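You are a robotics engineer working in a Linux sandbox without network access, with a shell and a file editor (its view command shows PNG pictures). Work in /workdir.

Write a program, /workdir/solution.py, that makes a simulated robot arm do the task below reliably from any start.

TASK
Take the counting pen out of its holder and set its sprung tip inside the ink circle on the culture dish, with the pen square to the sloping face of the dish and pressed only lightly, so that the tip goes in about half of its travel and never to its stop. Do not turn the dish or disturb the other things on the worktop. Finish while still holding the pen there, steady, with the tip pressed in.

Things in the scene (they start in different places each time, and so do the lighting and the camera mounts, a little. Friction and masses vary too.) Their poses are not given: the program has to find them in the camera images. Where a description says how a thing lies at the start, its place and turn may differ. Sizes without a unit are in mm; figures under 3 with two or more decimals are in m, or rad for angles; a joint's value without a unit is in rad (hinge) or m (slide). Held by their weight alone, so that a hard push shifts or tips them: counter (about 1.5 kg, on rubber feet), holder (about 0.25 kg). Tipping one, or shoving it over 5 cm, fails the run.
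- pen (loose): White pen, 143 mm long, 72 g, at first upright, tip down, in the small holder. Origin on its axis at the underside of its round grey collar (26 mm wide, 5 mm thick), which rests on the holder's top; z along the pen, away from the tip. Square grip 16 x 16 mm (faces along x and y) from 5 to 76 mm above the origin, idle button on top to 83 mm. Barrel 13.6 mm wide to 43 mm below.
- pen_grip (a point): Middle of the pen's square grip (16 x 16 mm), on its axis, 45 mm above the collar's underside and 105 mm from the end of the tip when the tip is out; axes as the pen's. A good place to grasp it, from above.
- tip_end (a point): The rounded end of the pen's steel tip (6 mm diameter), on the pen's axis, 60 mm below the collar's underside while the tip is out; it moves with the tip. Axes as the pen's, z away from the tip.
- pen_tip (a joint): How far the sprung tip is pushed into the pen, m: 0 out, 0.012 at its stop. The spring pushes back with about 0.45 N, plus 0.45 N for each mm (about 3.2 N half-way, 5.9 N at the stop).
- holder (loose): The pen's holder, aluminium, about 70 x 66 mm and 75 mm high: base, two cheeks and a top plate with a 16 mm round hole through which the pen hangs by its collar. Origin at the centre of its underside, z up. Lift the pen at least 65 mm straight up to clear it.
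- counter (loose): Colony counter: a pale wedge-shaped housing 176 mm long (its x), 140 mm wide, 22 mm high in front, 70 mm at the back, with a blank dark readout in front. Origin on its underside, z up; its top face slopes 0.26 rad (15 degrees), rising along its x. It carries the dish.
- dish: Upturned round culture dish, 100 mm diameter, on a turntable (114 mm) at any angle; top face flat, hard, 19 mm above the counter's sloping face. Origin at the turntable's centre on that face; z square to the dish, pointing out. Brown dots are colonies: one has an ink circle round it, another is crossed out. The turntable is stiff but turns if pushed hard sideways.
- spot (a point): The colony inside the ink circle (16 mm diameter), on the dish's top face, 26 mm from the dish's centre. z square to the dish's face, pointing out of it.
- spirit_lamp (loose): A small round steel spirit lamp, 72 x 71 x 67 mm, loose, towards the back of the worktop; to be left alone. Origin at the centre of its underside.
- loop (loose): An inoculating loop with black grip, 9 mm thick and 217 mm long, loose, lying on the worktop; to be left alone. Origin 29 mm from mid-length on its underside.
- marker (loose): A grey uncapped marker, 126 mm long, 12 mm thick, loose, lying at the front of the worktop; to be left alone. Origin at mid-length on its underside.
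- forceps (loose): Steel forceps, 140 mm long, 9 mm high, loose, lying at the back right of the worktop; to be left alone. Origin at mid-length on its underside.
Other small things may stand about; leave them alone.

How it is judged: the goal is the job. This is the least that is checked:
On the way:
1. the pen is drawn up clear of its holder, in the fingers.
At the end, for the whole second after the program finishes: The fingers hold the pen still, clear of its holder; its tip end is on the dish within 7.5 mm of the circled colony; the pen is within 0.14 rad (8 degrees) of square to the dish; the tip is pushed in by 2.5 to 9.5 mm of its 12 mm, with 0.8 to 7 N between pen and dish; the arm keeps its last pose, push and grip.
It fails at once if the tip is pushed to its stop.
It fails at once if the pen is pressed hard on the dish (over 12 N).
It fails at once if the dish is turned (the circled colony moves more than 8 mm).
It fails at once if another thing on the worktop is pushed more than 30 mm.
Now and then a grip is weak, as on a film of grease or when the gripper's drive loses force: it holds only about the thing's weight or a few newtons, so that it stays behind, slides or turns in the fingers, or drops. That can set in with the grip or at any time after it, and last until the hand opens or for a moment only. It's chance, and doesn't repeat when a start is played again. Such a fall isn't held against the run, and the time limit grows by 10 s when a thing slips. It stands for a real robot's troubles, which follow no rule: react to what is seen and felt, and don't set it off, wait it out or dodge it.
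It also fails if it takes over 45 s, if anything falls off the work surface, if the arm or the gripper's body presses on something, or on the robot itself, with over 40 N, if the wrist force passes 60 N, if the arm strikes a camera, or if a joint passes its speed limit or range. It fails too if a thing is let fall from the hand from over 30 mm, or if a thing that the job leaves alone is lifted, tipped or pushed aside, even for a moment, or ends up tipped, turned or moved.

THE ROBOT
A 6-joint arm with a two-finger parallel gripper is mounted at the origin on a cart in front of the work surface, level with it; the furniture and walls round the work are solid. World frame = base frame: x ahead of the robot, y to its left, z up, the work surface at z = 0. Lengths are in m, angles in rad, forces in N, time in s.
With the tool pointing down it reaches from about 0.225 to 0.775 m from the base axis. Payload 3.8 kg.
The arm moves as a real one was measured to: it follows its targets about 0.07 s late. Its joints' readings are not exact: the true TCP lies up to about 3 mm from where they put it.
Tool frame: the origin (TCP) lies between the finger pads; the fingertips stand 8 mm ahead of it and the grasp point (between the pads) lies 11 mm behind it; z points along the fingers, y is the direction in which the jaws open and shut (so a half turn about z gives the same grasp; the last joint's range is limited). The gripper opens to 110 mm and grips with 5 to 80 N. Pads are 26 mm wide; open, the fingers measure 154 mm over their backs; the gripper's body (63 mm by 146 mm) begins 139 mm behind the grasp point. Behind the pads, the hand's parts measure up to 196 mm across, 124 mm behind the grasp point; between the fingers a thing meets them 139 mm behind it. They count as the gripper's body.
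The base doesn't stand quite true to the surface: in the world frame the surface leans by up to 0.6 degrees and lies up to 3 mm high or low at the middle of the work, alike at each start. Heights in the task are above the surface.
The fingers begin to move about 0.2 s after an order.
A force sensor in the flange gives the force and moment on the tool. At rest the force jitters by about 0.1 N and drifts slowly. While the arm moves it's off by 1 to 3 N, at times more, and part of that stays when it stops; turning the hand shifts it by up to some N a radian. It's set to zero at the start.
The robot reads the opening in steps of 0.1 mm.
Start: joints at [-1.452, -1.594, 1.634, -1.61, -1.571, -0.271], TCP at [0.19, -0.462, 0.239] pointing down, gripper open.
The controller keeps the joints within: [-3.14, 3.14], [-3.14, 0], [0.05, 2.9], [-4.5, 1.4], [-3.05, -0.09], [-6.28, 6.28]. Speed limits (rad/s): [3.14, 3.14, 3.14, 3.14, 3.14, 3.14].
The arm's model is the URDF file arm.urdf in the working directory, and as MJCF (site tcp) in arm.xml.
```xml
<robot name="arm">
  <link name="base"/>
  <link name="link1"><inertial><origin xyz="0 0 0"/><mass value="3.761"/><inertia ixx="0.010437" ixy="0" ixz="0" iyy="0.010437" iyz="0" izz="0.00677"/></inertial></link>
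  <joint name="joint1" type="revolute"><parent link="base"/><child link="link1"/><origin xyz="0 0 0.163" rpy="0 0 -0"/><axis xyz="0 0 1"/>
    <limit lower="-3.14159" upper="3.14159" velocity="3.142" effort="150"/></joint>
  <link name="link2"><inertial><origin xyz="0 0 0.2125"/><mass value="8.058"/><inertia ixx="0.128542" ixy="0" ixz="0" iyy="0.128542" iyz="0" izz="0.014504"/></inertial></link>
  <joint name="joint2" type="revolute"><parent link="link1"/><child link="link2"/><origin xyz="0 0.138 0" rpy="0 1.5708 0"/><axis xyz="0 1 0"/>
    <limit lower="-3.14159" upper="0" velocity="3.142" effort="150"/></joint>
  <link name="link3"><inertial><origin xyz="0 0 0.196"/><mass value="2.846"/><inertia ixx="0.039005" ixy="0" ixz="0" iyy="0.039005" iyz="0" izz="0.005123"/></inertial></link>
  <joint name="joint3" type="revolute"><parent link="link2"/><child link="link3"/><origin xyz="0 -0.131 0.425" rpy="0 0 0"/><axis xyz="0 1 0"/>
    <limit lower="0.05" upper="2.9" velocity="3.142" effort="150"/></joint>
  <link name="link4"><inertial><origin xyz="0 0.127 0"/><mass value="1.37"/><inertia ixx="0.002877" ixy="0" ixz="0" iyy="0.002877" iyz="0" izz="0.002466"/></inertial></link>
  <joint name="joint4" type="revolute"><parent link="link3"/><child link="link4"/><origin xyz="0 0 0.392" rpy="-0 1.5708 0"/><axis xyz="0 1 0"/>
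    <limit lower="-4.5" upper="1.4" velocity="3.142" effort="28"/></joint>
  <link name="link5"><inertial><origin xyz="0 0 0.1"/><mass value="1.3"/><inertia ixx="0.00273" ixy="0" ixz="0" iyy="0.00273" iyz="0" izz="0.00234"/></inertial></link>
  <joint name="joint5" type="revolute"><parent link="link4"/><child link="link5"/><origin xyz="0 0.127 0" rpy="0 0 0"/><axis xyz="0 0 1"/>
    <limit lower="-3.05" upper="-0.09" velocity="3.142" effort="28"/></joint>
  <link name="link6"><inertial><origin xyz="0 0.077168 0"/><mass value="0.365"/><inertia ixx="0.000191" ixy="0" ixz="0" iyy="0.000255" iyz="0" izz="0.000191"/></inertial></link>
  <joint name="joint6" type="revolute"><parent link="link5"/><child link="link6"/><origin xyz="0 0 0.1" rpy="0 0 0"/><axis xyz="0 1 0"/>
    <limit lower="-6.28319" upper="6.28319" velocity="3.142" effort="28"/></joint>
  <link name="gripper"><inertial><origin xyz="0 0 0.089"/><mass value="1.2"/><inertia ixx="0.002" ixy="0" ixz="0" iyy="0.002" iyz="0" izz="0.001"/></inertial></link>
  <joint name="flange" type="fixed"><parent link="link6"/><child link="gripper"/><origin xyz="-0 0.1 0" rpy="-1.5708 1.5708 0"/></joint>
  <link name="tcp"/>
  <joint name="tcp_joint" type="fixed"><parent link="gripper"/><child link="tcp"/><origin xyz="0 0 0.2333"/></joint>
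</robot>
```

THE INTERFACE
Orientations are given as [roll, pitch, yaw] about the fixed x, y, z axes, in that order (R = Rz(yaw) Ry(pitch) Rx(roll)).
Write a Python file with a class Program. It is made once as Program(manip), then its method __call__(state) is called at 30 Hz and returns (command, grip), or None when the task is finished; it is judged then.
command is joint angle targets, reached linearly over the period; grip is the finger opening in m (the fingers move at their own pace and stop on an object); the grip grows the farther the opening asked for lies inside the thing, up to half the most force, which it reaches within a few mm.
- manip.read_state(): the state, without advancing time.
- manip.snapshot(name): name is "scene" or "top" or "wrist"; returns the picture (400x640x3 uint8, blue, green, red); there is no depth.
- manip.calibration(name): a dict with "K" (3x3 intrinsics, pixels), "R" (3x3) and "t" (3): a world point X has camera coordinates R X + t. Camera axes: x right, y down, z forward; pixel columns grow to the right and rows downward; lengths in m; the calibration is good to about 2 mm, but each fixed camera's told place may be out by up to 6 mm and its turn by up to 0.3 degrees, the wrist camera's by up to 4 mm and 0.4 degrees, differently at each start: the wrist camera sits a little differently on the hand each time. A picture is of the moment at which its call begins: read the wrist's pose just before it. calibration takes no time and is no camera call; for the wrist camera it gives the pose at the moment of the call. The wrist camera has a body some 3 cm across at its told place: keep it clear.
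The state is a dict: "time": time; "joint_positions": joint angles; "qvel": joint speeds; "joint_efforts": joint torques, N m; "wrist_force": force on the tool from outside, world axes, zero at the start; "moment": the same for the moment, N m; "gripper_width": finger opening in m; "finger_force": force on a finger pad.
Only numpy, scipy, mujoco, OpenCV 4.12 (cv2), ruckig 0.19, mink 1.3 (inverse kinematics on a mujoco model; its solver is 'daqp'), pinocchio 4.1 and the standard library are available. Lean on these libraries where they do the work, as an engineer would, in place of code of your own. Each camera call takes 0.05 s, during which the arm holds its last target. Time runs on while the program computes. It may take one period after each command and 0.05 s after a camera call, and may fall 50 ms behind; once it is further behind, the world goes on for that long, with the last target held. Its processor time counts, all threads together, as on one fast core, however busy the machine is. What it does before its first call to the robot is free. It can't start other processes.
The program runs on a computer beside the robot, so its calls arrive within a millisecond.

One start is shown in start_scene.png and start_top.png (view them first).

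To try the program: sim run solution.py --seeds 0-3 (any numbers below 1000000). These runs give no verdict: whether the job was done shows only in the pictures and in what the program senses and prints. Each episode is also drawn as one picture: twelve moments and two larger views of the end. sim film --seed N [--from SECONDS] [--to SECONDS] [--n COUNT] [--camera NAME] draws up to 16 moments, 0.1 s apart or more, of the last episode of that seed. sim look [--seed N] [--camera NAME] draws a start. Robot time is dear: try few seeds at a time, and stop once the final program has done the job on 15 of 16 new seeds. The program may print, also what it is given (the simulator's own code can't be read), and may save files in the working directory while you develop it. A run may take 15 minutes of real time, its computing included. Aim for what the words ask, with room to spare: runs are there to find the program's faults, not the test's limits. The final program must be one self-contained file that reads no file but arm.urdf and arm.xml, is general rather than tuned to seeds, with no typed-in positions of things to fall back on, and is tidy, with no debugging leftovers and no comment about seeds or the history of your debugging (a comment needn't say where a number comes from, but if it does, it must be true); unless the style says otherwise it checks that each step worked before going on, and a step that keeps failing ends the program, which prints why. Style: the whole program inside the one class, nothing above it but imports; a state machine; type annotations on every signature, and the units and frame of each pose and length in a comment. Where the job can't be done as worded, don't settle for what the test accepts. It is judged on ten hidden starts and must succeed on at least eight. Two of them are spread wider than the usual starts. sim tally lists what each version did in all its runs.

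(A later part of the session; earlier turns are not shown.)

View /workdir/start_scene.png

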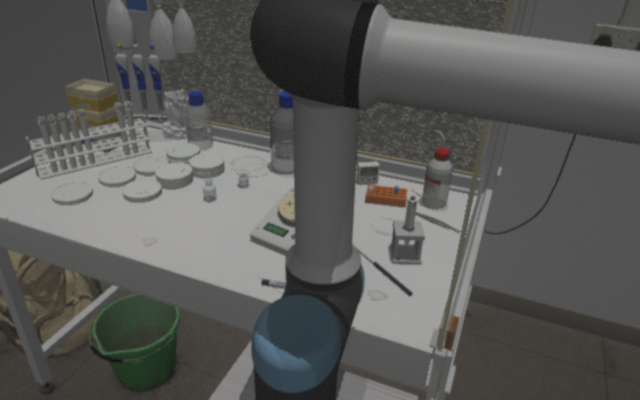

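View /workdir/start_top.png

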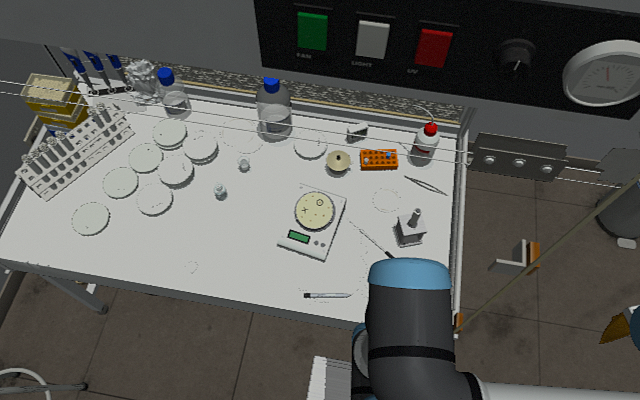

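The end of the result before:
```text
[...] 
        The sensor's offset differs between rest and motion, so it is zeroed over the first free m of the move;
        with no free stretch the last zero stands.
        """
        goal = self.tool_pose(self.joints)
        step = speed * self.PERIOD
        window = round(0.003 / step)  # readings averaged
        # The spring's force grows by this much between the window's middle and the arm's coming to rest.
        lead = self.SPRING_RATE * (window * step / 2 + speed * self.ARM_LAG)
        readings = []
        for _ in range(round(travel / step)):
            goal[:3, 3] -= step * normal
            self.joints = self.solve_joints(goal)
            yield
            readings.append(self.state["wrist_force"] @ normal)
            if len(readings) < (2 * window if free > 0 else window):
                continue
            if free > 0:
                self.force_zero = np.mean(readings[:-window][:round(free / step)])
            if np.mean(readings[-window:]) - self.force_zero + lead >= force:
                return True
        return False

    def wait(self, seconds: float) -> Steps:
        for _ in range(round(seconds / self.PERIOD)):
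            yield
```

```bash
cd /workdir; PYTHONPATH=dev python - <<'E'
from edlib import *
rep('''        if (yield from self.creep(self.dish[:3, 2], self.PRESS_TRAVEL, self.PRESS_SPEED, free=0.0, force=self.press_force)):''','''        if (yield from self.creep(self.dish[:3, 2], self.PRESS_TRAVEL, self.PRESS_SPEED,
                                  free=0.0, force=self.press_force)):''')
rep("poses: np.ndarray, edges: np.ndarray) -> np.ndarray:","poses: np.ndarray,\n                    edges: np.ndarray) -> np.ndarray:")
rep('''                    spot = self.find_ring(view, dish, dish[:3, 3], reach=self.SPOT_RADIUS + 0.012, hidden=0.2)''','''                    spot = self.find_ring(view, dish, dish[:3, 3], reach=self.SPOT_RADIUS + 0.012, hidden=0.2)''')
rep("near: np.ndarray, reach: float, hidden: float)","near: np.ndarray, reach: float,\n                  hidden: float)")
rep('''            if grip != "firm":
                return self.reseat''','''            if grip != "firm" and self.state["time"] < self.LAST_RESEAT:
                return self.reseat''')
rep('''    FIRM_FORCE =''','''    LAST_RESEAT = 25.0  # s; any later, putting the pen back for a new grip would overrun the time allowed
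    FIRM_FORCE =''')
save()
E
awk 'length>120{print FILENAME":"FNR": "length}' solution.py; sed -n 325,428p solution.py
python - <<'E'
import sys,pickle,numpy as np
sys.path.insert(0,'.')
from solution import Program
p=Program(None)
for f in '20 28 25 15 33 37 4 14 26 a35 b10 c2 d5'.split():
    sh,lg,info=pickle.load(open(f'data/d{f}.pkl','rb')); n=info['dish'][:3,2]
    L=[l for l in lg if l['cur']=='press']; s=np.array([-p.tool_pose(l['joint_positions'])[:3,3]@n for l in L])*1e3; F=np.array([l['wrist_force']@n for l in L])
    end=-p.tool_pose(lg[-1]['joint_positions'])[:3,3]@n*1e3
    c=np.arange(s[0],s[-1],.05); r=[np.std(F-(s>x)*(.45+.45*(s-x))) for x in c]; x=c[np.argmin(r)]
    print(f,'gap %.1f depth %.1f noise %.2f'%(x-s[0],end-x,min(r)))
E
```

```text
        """Lets the arm settle and returns a View from the wrist camera."""
        yield from self.wait(0.2)
        tool = self.tool_pose(self.manip.read_state()["joint_positions"])
        return self.manip.snapshot("wrist"), self.intrinsics @ np.linalg.inv(tool @ self.camera)[:3]

    def grip_firm(self) -> bool:
        return self.state["finger_force"] > self.FIRM_FORCE

    def check_grip(self, picture: np.ndarray) -> str:
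        """Says whether the grip is 'firm', 'weak', 'slipped' or 'empty', and follows a slip in self.held."""
        button = self.find_button(picture)
        if self.state["gripper_width"] < self.SQUARE_HALF:
            grip = "empty"
        elif button is not None and abs(button - self.button) < 0.002:
            grip = "firm" if self.grip_firm() else "weak"
        elif (held := self.fit_held_pen(picture, upright=False)) is None:
            grip = "empty"
        else:
            grip, self.held = "slipped", held
            if button is not None:
                self.button = button
        if grip != "firm":
            self.report(f"grip: {grip}")
        return grip

    def tip_place(self) -> np.ndarray:
        """End of the held pen's tip as if it were fully out; m, world."""
        return (self.tool_pose(self.joints) @ self.held @ [0, 0, self.TIP_Z, 1])[:3]

    def tip_gap(self) -> float:
        """Distance (m) of the tip from the dish's face."""
        return float((self.tip_place() - self.spot) @ self.dish[:3, 2])

    # ------------------------------------------------------------------ vision

    def fit_camera(self, picture: np.ndarray) -> np.ndarray | None:
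        """Camera pose in the tool frame that best explains the four corners of the fingertips."""
        hsv = cv2.cvtColor(picture, cv2.COLOR_BGR2HSV)
        orange = cv2.inRange(hsv, (8, 110, 20), (30, 255, 255))
        pixels = np.argwhere(orange)[:, ::-1]
        told = self.intrinsics @ np.linalg.inv(self.camera)[:3]
        corners, seen = [], []
        for side in (1, -1):
            # Each corner is the finger's outermost pixel in its own direction (column, row).
            for x, outward in ((-self.PAD_HALF_WIDTH, (0.6 * side, -0.8)), (self.PAD_HALF_WIDTH, (0.96 * side, 0.28))):
                corner = np.array([x, side * self.state["gripper_width"] / 2, self.FINGERTIP_Z])
                near = pixels[np.linalg.norm(pixels - self.project(told, corner), axis=1) < 14]
                if len(near) < 10:
                    return None
                corners.append(corner)
                seen.append(near[np.argmax(near @ outward)] + 0.5 * np.array(outward))

        def mount(error: np.ndarray) -> np.ndarray:  # shift (m) and turn (rad) in the told camera's frame
            return self.camera @ self.pose(Rotation.from_rotvec(error[3:]).as_matrix(), error[:3])

        def residuals(error: np.ndarray) -> np.ndarray:  # each over its likely size: pixels, m, rad
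            miss = self.project(self.intrinsics @ np.linalg.inv(mount(error))[:3], np.array(corners)) - seen
            return np.r_[miss.ravel() / 0.7, error[:3] / 0.002, error[3:] / 0.003]

        fit = least_squares(residuals, np.zeros(6), x_scale=1e-3)
        return mount(fit.x) if np.abs(fit.fun[:8]).max() < 4 else None

    def find_dish(self, views: list[View]) -> tuple[np.ndarray, np.ndarray] | None:
        """Pose of the dish, from the counter's green readout, and the circled colony on it (m, world)."""
        (x0, x1), (y0, y1) = self.SEARCH_AREA
        grid = self.grid(np.arange(x0 - 0.05, x1, 0.001), np.arange(y0, y1, 0.001), [self.READOUT_HEIGHT])[:, :, 0]
        readouts = []
        for picture, projection in views:
            blue, green, red = np.moveaxis(self.sample(picture, self.project(projection, grid)).astype(float), -1, 0)
            mask = (green > 1.25 * red + 5) & (green > 1.1 * blue + 3)
            count, labels, stats, _ = cv2.connectedComponentsWithStats(mask.astype(np.uint8))
            for label in np.flatnonzero(stats[1:count, cv2.CC_STAT_AREA] > 300) + 1:
                points = grid[labels == label][:, :2]
                variances, axes = np.linalg.eigh(np.cov(points.T))
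                misfit = np.linalg.norm(np.sqrt(12 * variances) - self.READOUT_SIZE)
                if misfit < 0.015:
                    readouts.append((misfit, points.mean(axis=0), axes[:, 0] * np.sign(axes[0, 0])))
        for _, centre, across in sorted(readouts, key=itemgetter(0)):
            for uphill in (across, -across):
                heading = Rotation.from_euler("z", np.arctan2(uphill[1], uphill[0]))
                dish = self.pose((heading * Rotation.from_euler("y", -self.SLOPE)).as_matrix(),
                                 np.r_[centre, 0] + heading.apply(self.DISH_CENTRE))
                for view in views:
                    spot = self.find_ring(view, dish, dish[:3, 3], reach=self.SPOT_RADIUS + 0.012, hidden=0.2)
                    if spot is not None and abs(np.linalg.norm(spot - dish[:3, 3]) - self.SPOT_RADIUS) < 0.012:
                        return dish, spot
        return None

    def find_ring(self, view: View, dish: np.ndarray, near: np.ndarray, reach: float,
                  hidden: float) -> np.ndarray | None:
        """Centre of the ink circle (m, world) on the dish, within reach (m) of near; a share may be hidden."""
        picture, projection = view
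        brightness = self.brightness(picture)
        steps = np.arange(-reach, reach, reach / 50)
        centres = near + self.grid(steps, steps, [0]).reshape(-1, 3) @ dish[:3, :3].T
        spokes = self.circle(1.0, 0.0, np.linspace(0, 2 * np.pi, 20, endpoint=False)) @ dish[:3, :3].T
        inside, ink, outside = (
            self.sample(brightness, self.project(projection, centres[:, None] + (self.RING_RADIUS + offset) * spokes))
            for offset in (-0.003, 0.0, 0.003))
        # Only a ring is darker than both its sides along most spokes; a cross or a shadow's edge is not.
        darkness = np.sort(np.minimum(inside, outside) - ink, axis=1)
        scores = darkness[:, round(hidden * len(spokes)):-3].mean(axis=1)
        return centres[np.argmax(scores)] if scores.max() > 0.25 else None

20 gap 14.3 depth 6.6 noise 0.36
28 gap 17.9 depth 5.6 noise 0.48
25 gap 17.2 depth 6.3 noise 0.43
15 gap 20.0 depth 6.8 noise 0.40
33 gap 18.2 depth 5.6 noise 0.41
37 gap 15.1 depth 6.2 noise 0.42
4 gap 17.2 depth 6.4 noise 0.39
14 gap 17.3 depth 6.2 noise 0.33
26 gap 18.6 depth 5.7 noise 0.39
a35 gap 18.6 depth 6.6 noise 0.41
b10 gap 21.2 depth 5.5 noise 0.41
c2 gap 17.4 depth 5.2 noise 0.40
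d5 gap 12.3 depth 6.2 noise 0.58
```

```bash
cd /workdir; python - <<'E'
import cv2,numpy as np,glob,pickle
np.set_printoptions(precision=2,suppress=True,linewidth=200)
def st(im):
    b,g,r=np.moveaxis(im.astype(float),-1,0); m=(g>1.15*r+5)&(g>1.05*b+3)
    n,l,s,_=cv2.connectedComponentsWithStats(m.astype('u1'))
    if n<2: return None
    k=1+np.argmax(s[1:,4]); c=np.median(im[l==k],0); return [c[1]/c[2],c[1]/c[0],c[1],s[k,4]]
A=np.array([x for i in list(range(5,17))+list(range(18,54)) if (x:=st(cv2.imread(f'pics/look_{i}.png')[130:300,150:460])) and x[3]>25]); print(len(A),A.min(0),A.max(0))
A=np.array([st(pickle.load(open(f,'rb'))[0][1]['im']) for f in glob.glob('data/d*.pkl')]); print(len(A),A.min(0),A.max(0))
E
sim run solution.py --seeds 1000-1003
```

```text
45 [ 1.49  1.33 81.   90.  ] [  3.14   1.91 164.   143.  ]
21 [  1.47   1.33  61.5  150.  ] [  2.69   1.88 114.   303.  ]
seed 1000: ran (21.19 s, 0.28 s of it while the program computed)
  peaks (forces smoothed over 0.04 s; joint_speed as a share of its limit): {'wrist_N': 2.48, 'joint_speed': 0.56}
  printed:
     19.8 s  tip 0.6 mm off the colony, lean 0.00 rad, push 2.6 N
     19.8 s  done
seed 1001: ran (21.65 s, 0.23 s of it while the program computed)
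  peaks (forces smoothed over 0.04 s; joint_speed as a share of its limit): {'wrist_N': 2.62, 'joint_speed': 0.56}
  printed:
     20.3 s  tip 0.8 mm off the colony, lean 0.00 rad, push 4.1 N
     20.3 s  done
seed 1002: ran (21.29 s, 0.41 s of it while the program computed)
  peaks (forces smoothed over 0.04 s; joint_speed as a share of its limit): {'wrist_N': 2.49, 'joint_speed': 0.59}
  printed:
     19.9 s  tip 0.3 mm off the colony, lean 0.00 rad, push 3.5 N
     19.9 s  done
seed 1003: ran (22.55 s, 0.4 s of it while the program computed)
  peaks (forces smoothed over 0.04 s; joint_speed as a share of its limit): {'wrist_N': 3.13, 'joint_speed': 0.58}
  printed:
     21.2 s  tip 0.8 mm off the colony, lean 0.00 rad, push 3.1 N
     21.2 s  done
seed 1000 drawn, picture: /workdir/pics/film_32_1000.png
seed 1001 drawn, picture: /workdir/pics/film_32_1001.png
seed 1002 drawn, picture: /workdir/pics/film_32_1002.png
seed 1003 drawn, picture: /workdir/pics/film_32_1003.png
4 run
```

View /workdir/pics/film_32_1001.png

```bash
cd /workdir; sim run solution.py --seeds 1004-1009 | grep -v drawn
```

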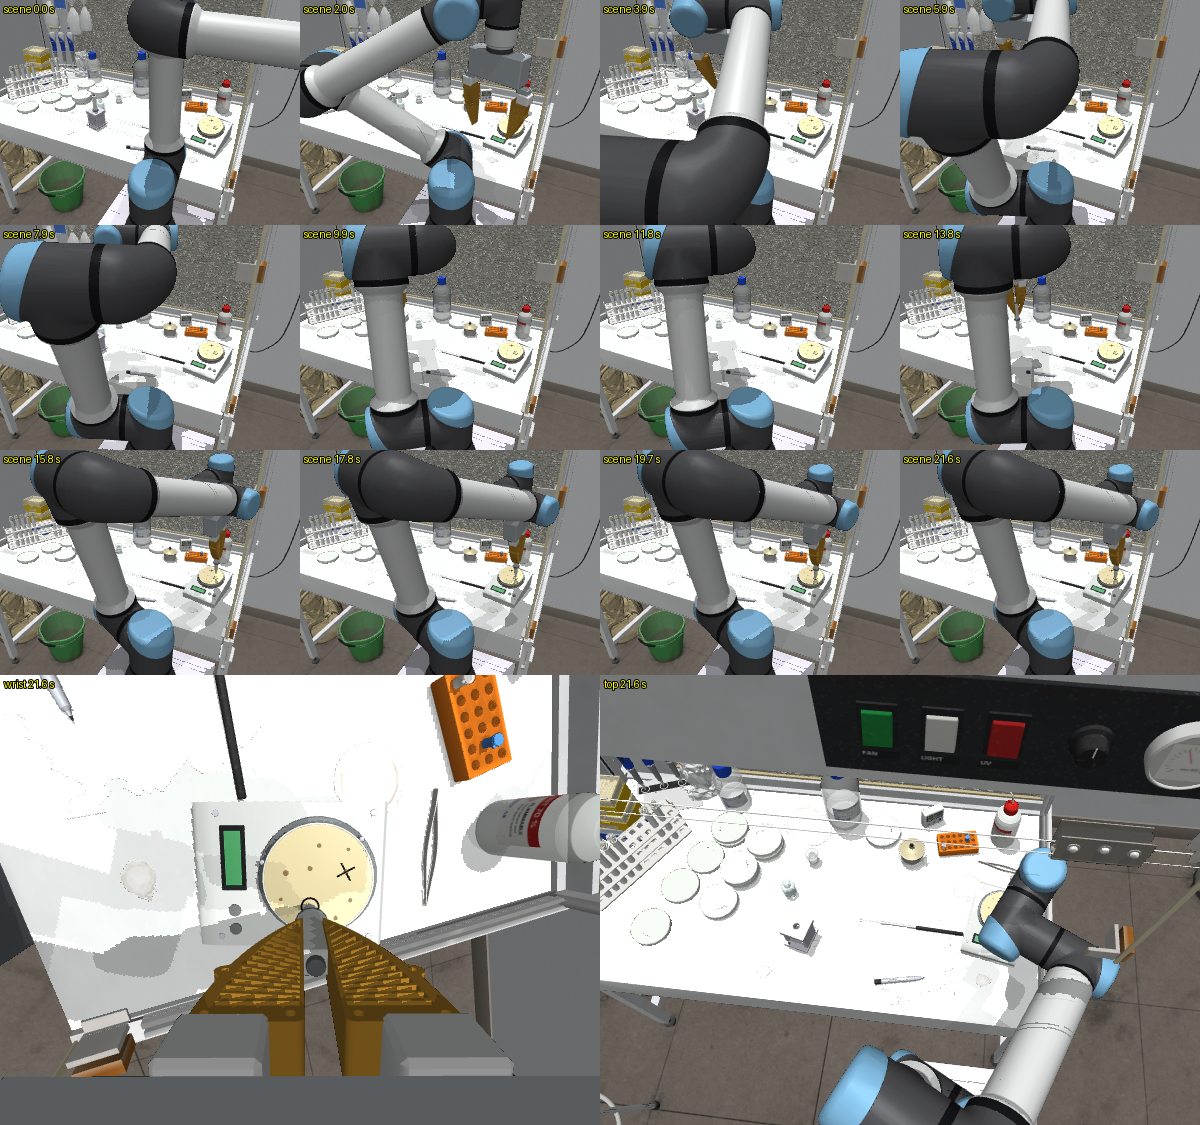

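```text
seed 1004: ran (21.4 s, 0.32 s of it while the program computed)
  peaks (forces smoothed over 0.04 s; joint_speed as a share of its limit): {'wrist_N': 2.63, 'joint_speed': 0.56}
  printed:
     20.1 s  tip 0.3 mm off the colony, lean 0.00 rad, push 3.8 N
     20.1 s  done
seed 1005: ran (20.37 s, 0.29 s of it while the program computed)
  peaks (forces smoothed over 0.04 s; joint_speed as a share of its limit): {'wrist_N': 2.48, 'joint_speed': 0.56}
  printed:
     19.0 s  tip 0.3 mm off the colony, lean 0.00 rad, push 3.1 N
     19.0 s  done
seed 1006: ran (24.26 s, 0.41 s of it while the program computed)
  peaks (forces smoothed over 0.04 s; joint_speed as a share of its limit): {'wrist_N': 2.64, 'joint_speed': 0.56}
  printed:
     11.2 s  the grip is weak; gripping again
     12.4 s  the grip is weak; gripping again
     22.9 s  tip 0.4 mm off the colony, lean 0.00 rad, push 3.1 N
     22.9 s  done
seed 1007: ran (26.98 s, 0.32 s of it while the program computed)
  peaks (forces smoothed over 0.04 s; joint_speed as a share of its limit): {'wrist_N': 2.48, 'joint_speed': 0.56}
  printed:
     11.8 s  grip: slipped
     25.6 s  tip 0.0 mm off the colony, lean 0.00 rad, push 3.6 N
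     25.6 s  done
seed 1008: ran (26.47 s, 0.24 s of it while the program computed)
  peaks (forces smoothed over 0.04 s; joint_speed as a share of its limit): {'wrist_N': 2.48, 'joint_speed': 0.68}
  printed:
     11.8 s  grip: slipped
     25.1 s  tip 0.7 mm off the colony, lean 0.00 rad, push 2.7 N
     25.1 s  done
seed 1009: ran (21.54 s, 0.23 s of it while the program computed)
  peaks (forces smoothed over 0.04 s; joint_speed as a share of its limit): {'wrist_N': 2.75, 'joint_speed': 0.56}
  printed:
     20.2 s  tip 0.8 mm off the colony, lean 0.00 rad, push 3.2 N
     20.2 s  done
6 run
```

```bash
cd /workdir; python - <<'E'
import sys,pickle,numpy as np
sys.path.insert(0,'.')
from solution import Program
p=Program(None)
for f in ('a35','b10','c2'):
    sh,lg,info=pickle.load(open(f'data/d{f}.pkl','rb')); c=sh[-2]['c']; C=-c['R'].T@c['t']; o=[];top=0
    for l in lg:
        p.arm.update(l['joint_positions']); X=p.arm.data.xpos; R=p.arm.data.xmat[3].reshape(3,3)
        o.append(min(np.linalg.norm(X[3]+R[:,1]*y-C) for y in (0,.07,.13))); top=max(top,X[:,2].max())
    print(f,'elbow axis to scene camera',min(o),'highest joint',top)
E
sim film --seed 1007 --from 10.7 --to 12 --n 4 --camera wrist; sim film --seed 1008 --from 10.7 --to 12 --n 4 --camera wrist; sim run solution.py --seeds 1010-1015 | grep -v drawn; ls -t pics | head -9
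```

```text
a35 elbow axis to scene camera 0.30417260568646676 highest joint 0.6438731517515819
b10 elbow axis to scene camera 0.3055236150407096 highest joint 0.6438742745373757
c2 elbow axis to scene camera 0.3142235591173433 highest joint 0.6438742745373754
picture: /workdir/pics/part_0_1007.png
picture: /workdir/pics/part_1_1008.png
seed 1010: ran (20.77 s, 0.32 s of it while the program computed)
  peaks (forces smoothed over 0.04 s; joint_speed as a share of its limit): {'wrist_N': 2.49, 'joint_speed': 0.69}
  printed:
     19.4 s  tip 0.8 mm off the colony, lean 0.00 rad, push 3.4 N
     19.4 s  done
seed 1011: ran (21.51 s, 0.29 s of it while the program computed)
  peaks (forces smoothed over 0.04 s; joint_speed as a share of its limit): {'wrist_N': 2.81, 'joint_speed': 0.56}
  printed:
     20.2 s  tip 0.4 mm off the colony, lean 0.00 rad, push 3.3 N
     20.2 s  done
seed 1012: ran (20.23 s, 0.42 s of it while the program computed)
  peaks (forces smoothed over 0.04 s; joint_speed as a share of its limit): {'wrist_N': 2.49, 'joint_speed': 0.56}
  printed:
     18.9 s  tip 0.6 mm off the colony, lean 0.00 rad, push 3.1 N
     18.9 s  done
seed 1013: ran (19.92 s, 0.3 s of it while the program computed)
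  peaks (forces smoothed over 0.04 s; joint_speed as a share of its limit): {'wrist_N': 2.65, 'joint_speed': 0.56}
  printed:
     18.6 s  tip 0.4 mm off the colony, lean 0.00 rad, push 3.6 N
     18.6 s  done
seed 1014: ran (22.06 s, 0.31 s of it while the program computed)
  peaks (forces smoothed over 0.04 s; joint_speed as a share of its limit): {'wrist_N': 2.81, 'joint_speed': 0.56}
  printed:
     20.7 s  tip 0.4 mm off the colony, lean 0.00 rad, push 2.9 N
     20.7 s  done
seed 1015: ran (21.5 s, 0.32 s of it while the program computed)
  peaks (forces smoothed over 0.04 s; joint_speed as a share of its limit): {'wrist_N': 2.8, 'joint_speed': 0.56}
  printed:
     20.1 s  tip 0.4 mm off the colony, lean 0.00 rad, push 3.6 N
     20.1 s  done
6 run
film_44_1015.png
film_44_1014.png
film_44_1013.png
film_44_1012.png
film_44_1011.png
film_44_1010.png
part_1_1008.png
part_0_1007.png
film_38_1009.png
```

```bash
cd /workdir; python - <<'E'
import cv2,glob,sys,numpy as np
sys.path.insert(0,'dev')
from mont import mont
o=[];t=[]
for s in range(1000,1016):
    im=cv2.imread(glob.glob(f'pics/film_*_{s}.png')[0]); c=cv2.resize(im[860:990,265:360],None,fx=2.5,fy=2.5,interpolation=cv2.INTER_CUBIC); cv2.putText(c,str(s),(3,315),0,.6,(255,255,255),2); o.append(c)
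    t.append(np.hstack([im[60:185,40:290],im[510:635,940:1190]]))
cv2.imwrite('data/m.png',mont(o,8)); cv2.imwrite('data/m2.png',mont(t,4))
a=[cv2.imread(f) for f in ('pics/part_0_1007.png','pics/part_1_1008.png')]; cv2.imwrite('data/m3.png',np.vstack(a))
E
sim tally | tail -8
```

View /workdir/data/m.png

View /workdir/data/m2.png

View /workdir/data/m3.png

```text
version 8, dev/dev.py: 4 runs, on seeds 20,26,33,37; peak wrist force 2 N, highest fall 85 mm, largest shift of a thing to be left alone 27 mm
version 9, dev/dev.py: 1 runs, on seeds 35; peak wrist force 3 N, highest fall 2 mm, largest shift of a thing to be left alone 0 mm
version 10, dev/dev.py: 1 runs, on seeds 10; peak wrist force 2 N, highest fall 0 mm, largest shift of a thing to be left alone 0 mm
version 11, dev/dev.py: 1 runs, on seeds 2; peak wrist force 3 N, highest fall 2 mm, largest shift of a thing to be left alone 0 mm
version 12, dev/dev.py: 1 runs, on seeds 5; peak wrist force 3 N, highest fall 0 mm, largest shift of a thing to be left alone 0 mm
version 13, dev/dev.py: 1 runs, on seeds 6; peak wrist force 3 N, highest fall 0 mm, largest shift of a thing to be left alone 0 mm
version 14, dev/dev.py: 1 runs, on seeds 7; peak wrist force 2 N, highest fall 0 mm, largest shift of a thing to be left alone 0 mm
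version 15, solution.py as it stands: 16 runs, on seeds 1000-1015; peak wrist force 3 N, highest fall 3 mm, largest shift of a thing to be left alone 0 mm
```

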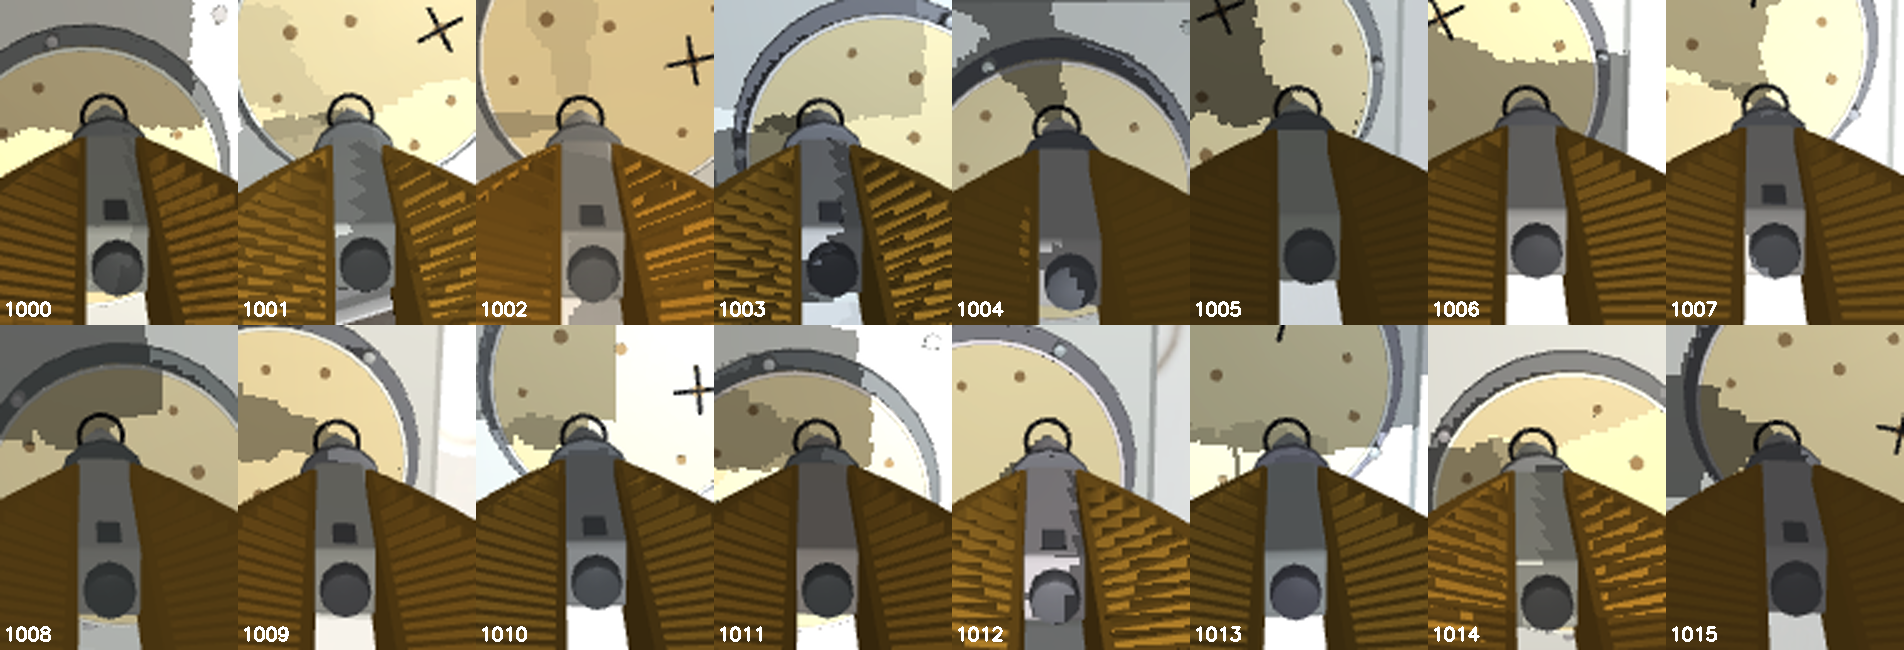

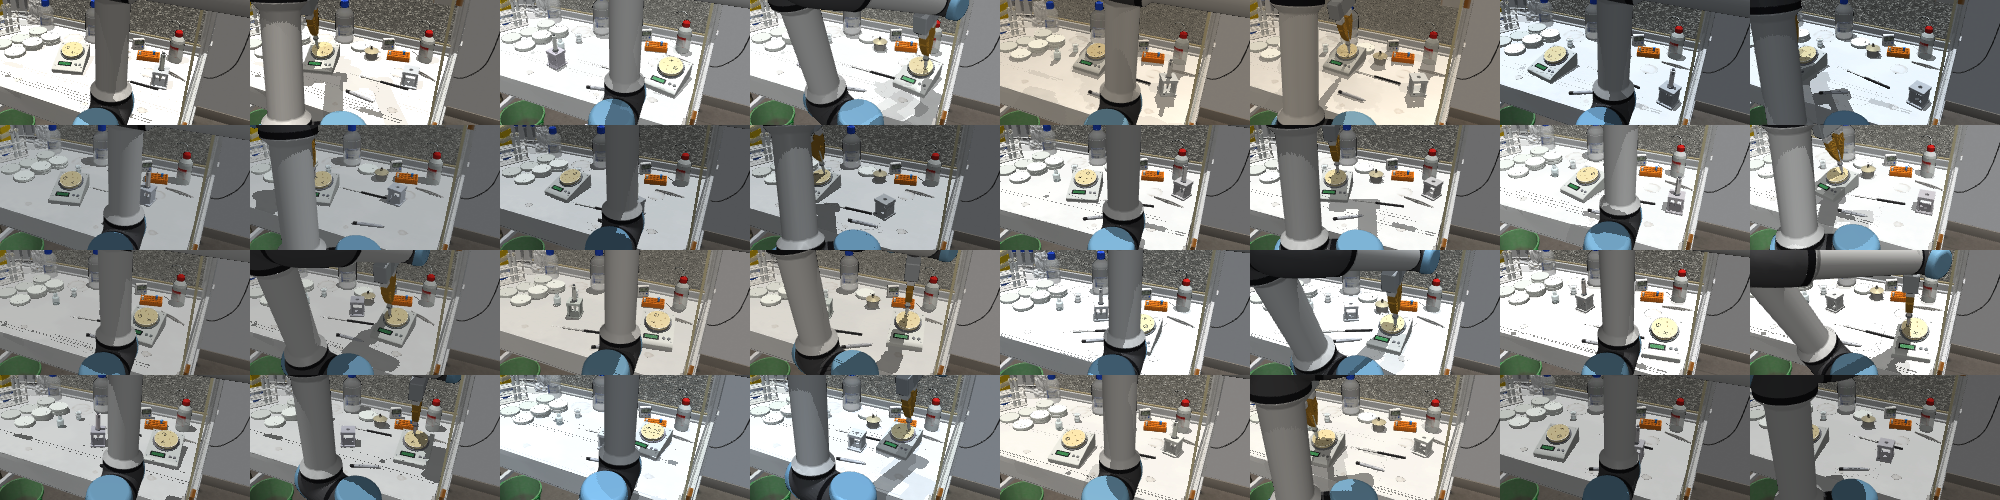

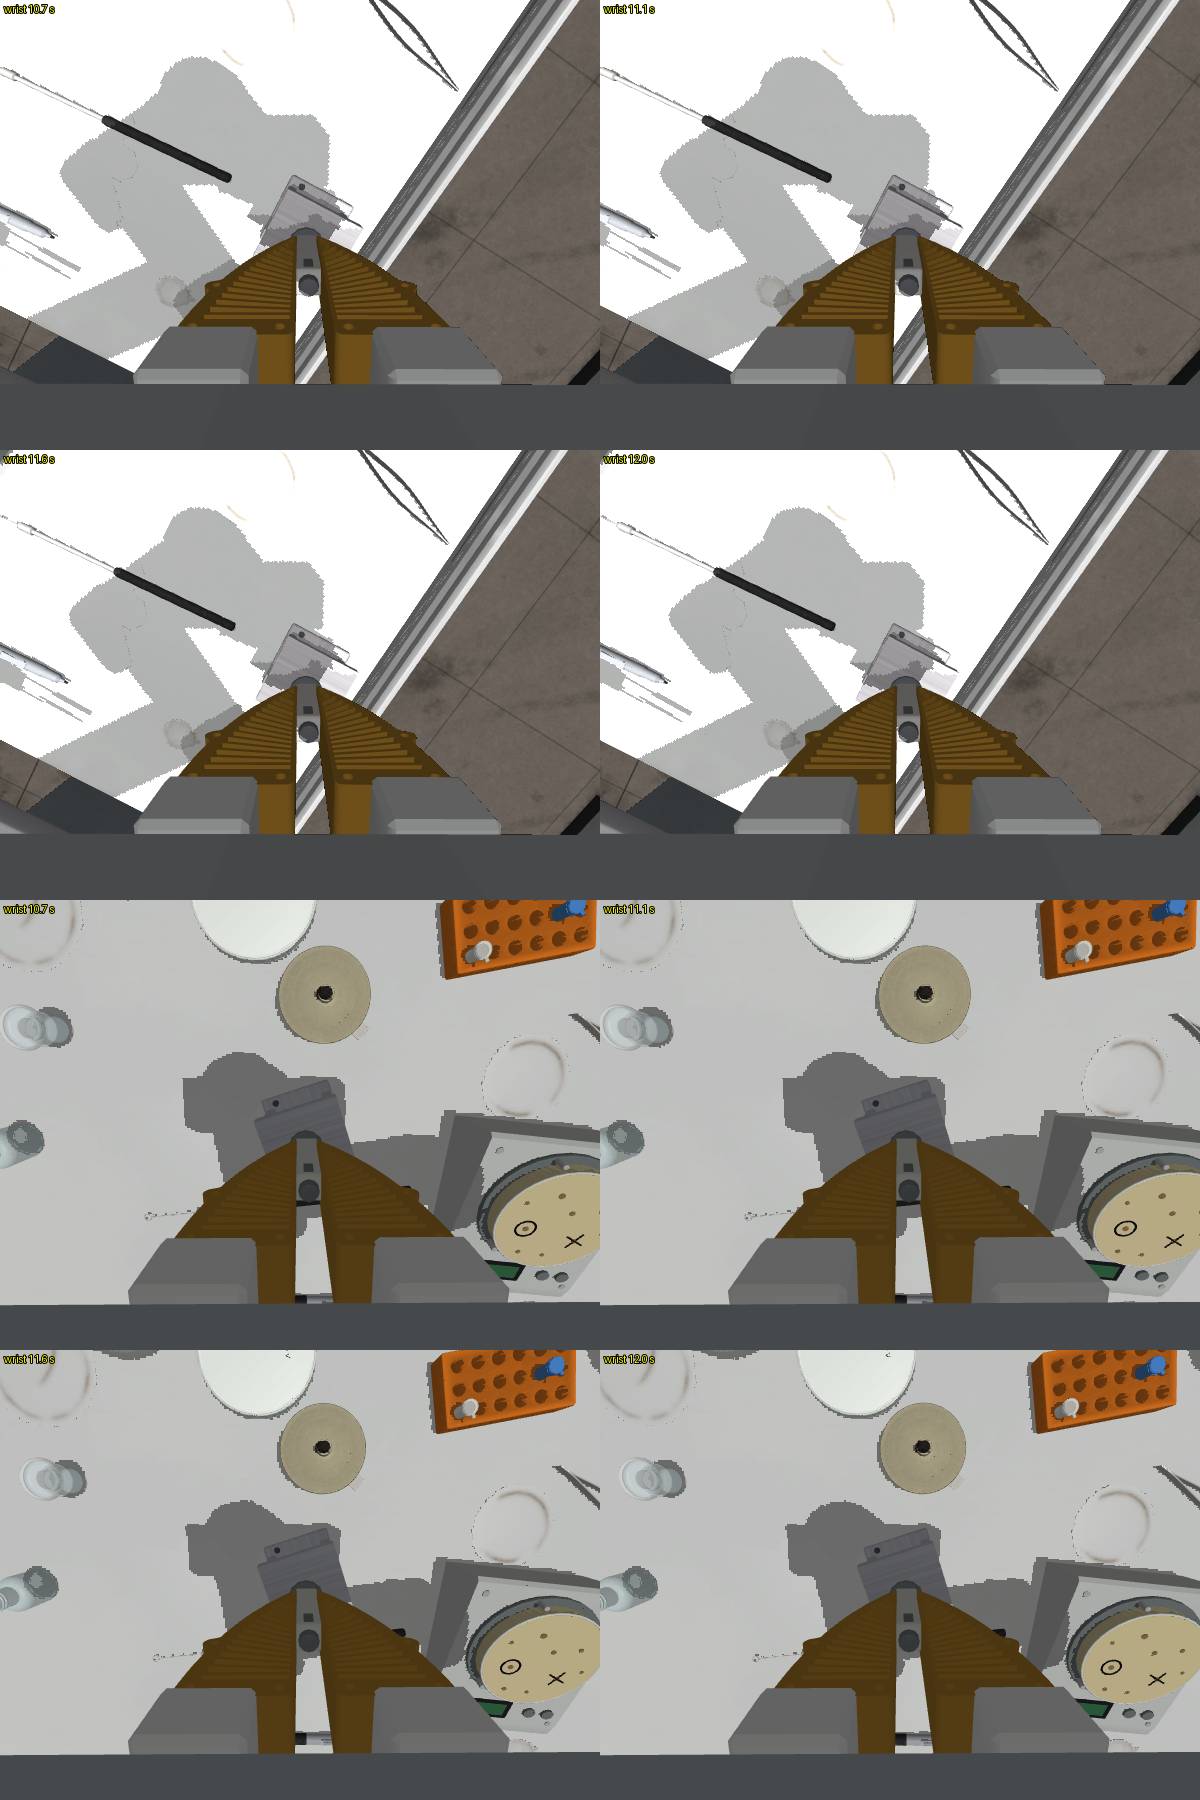

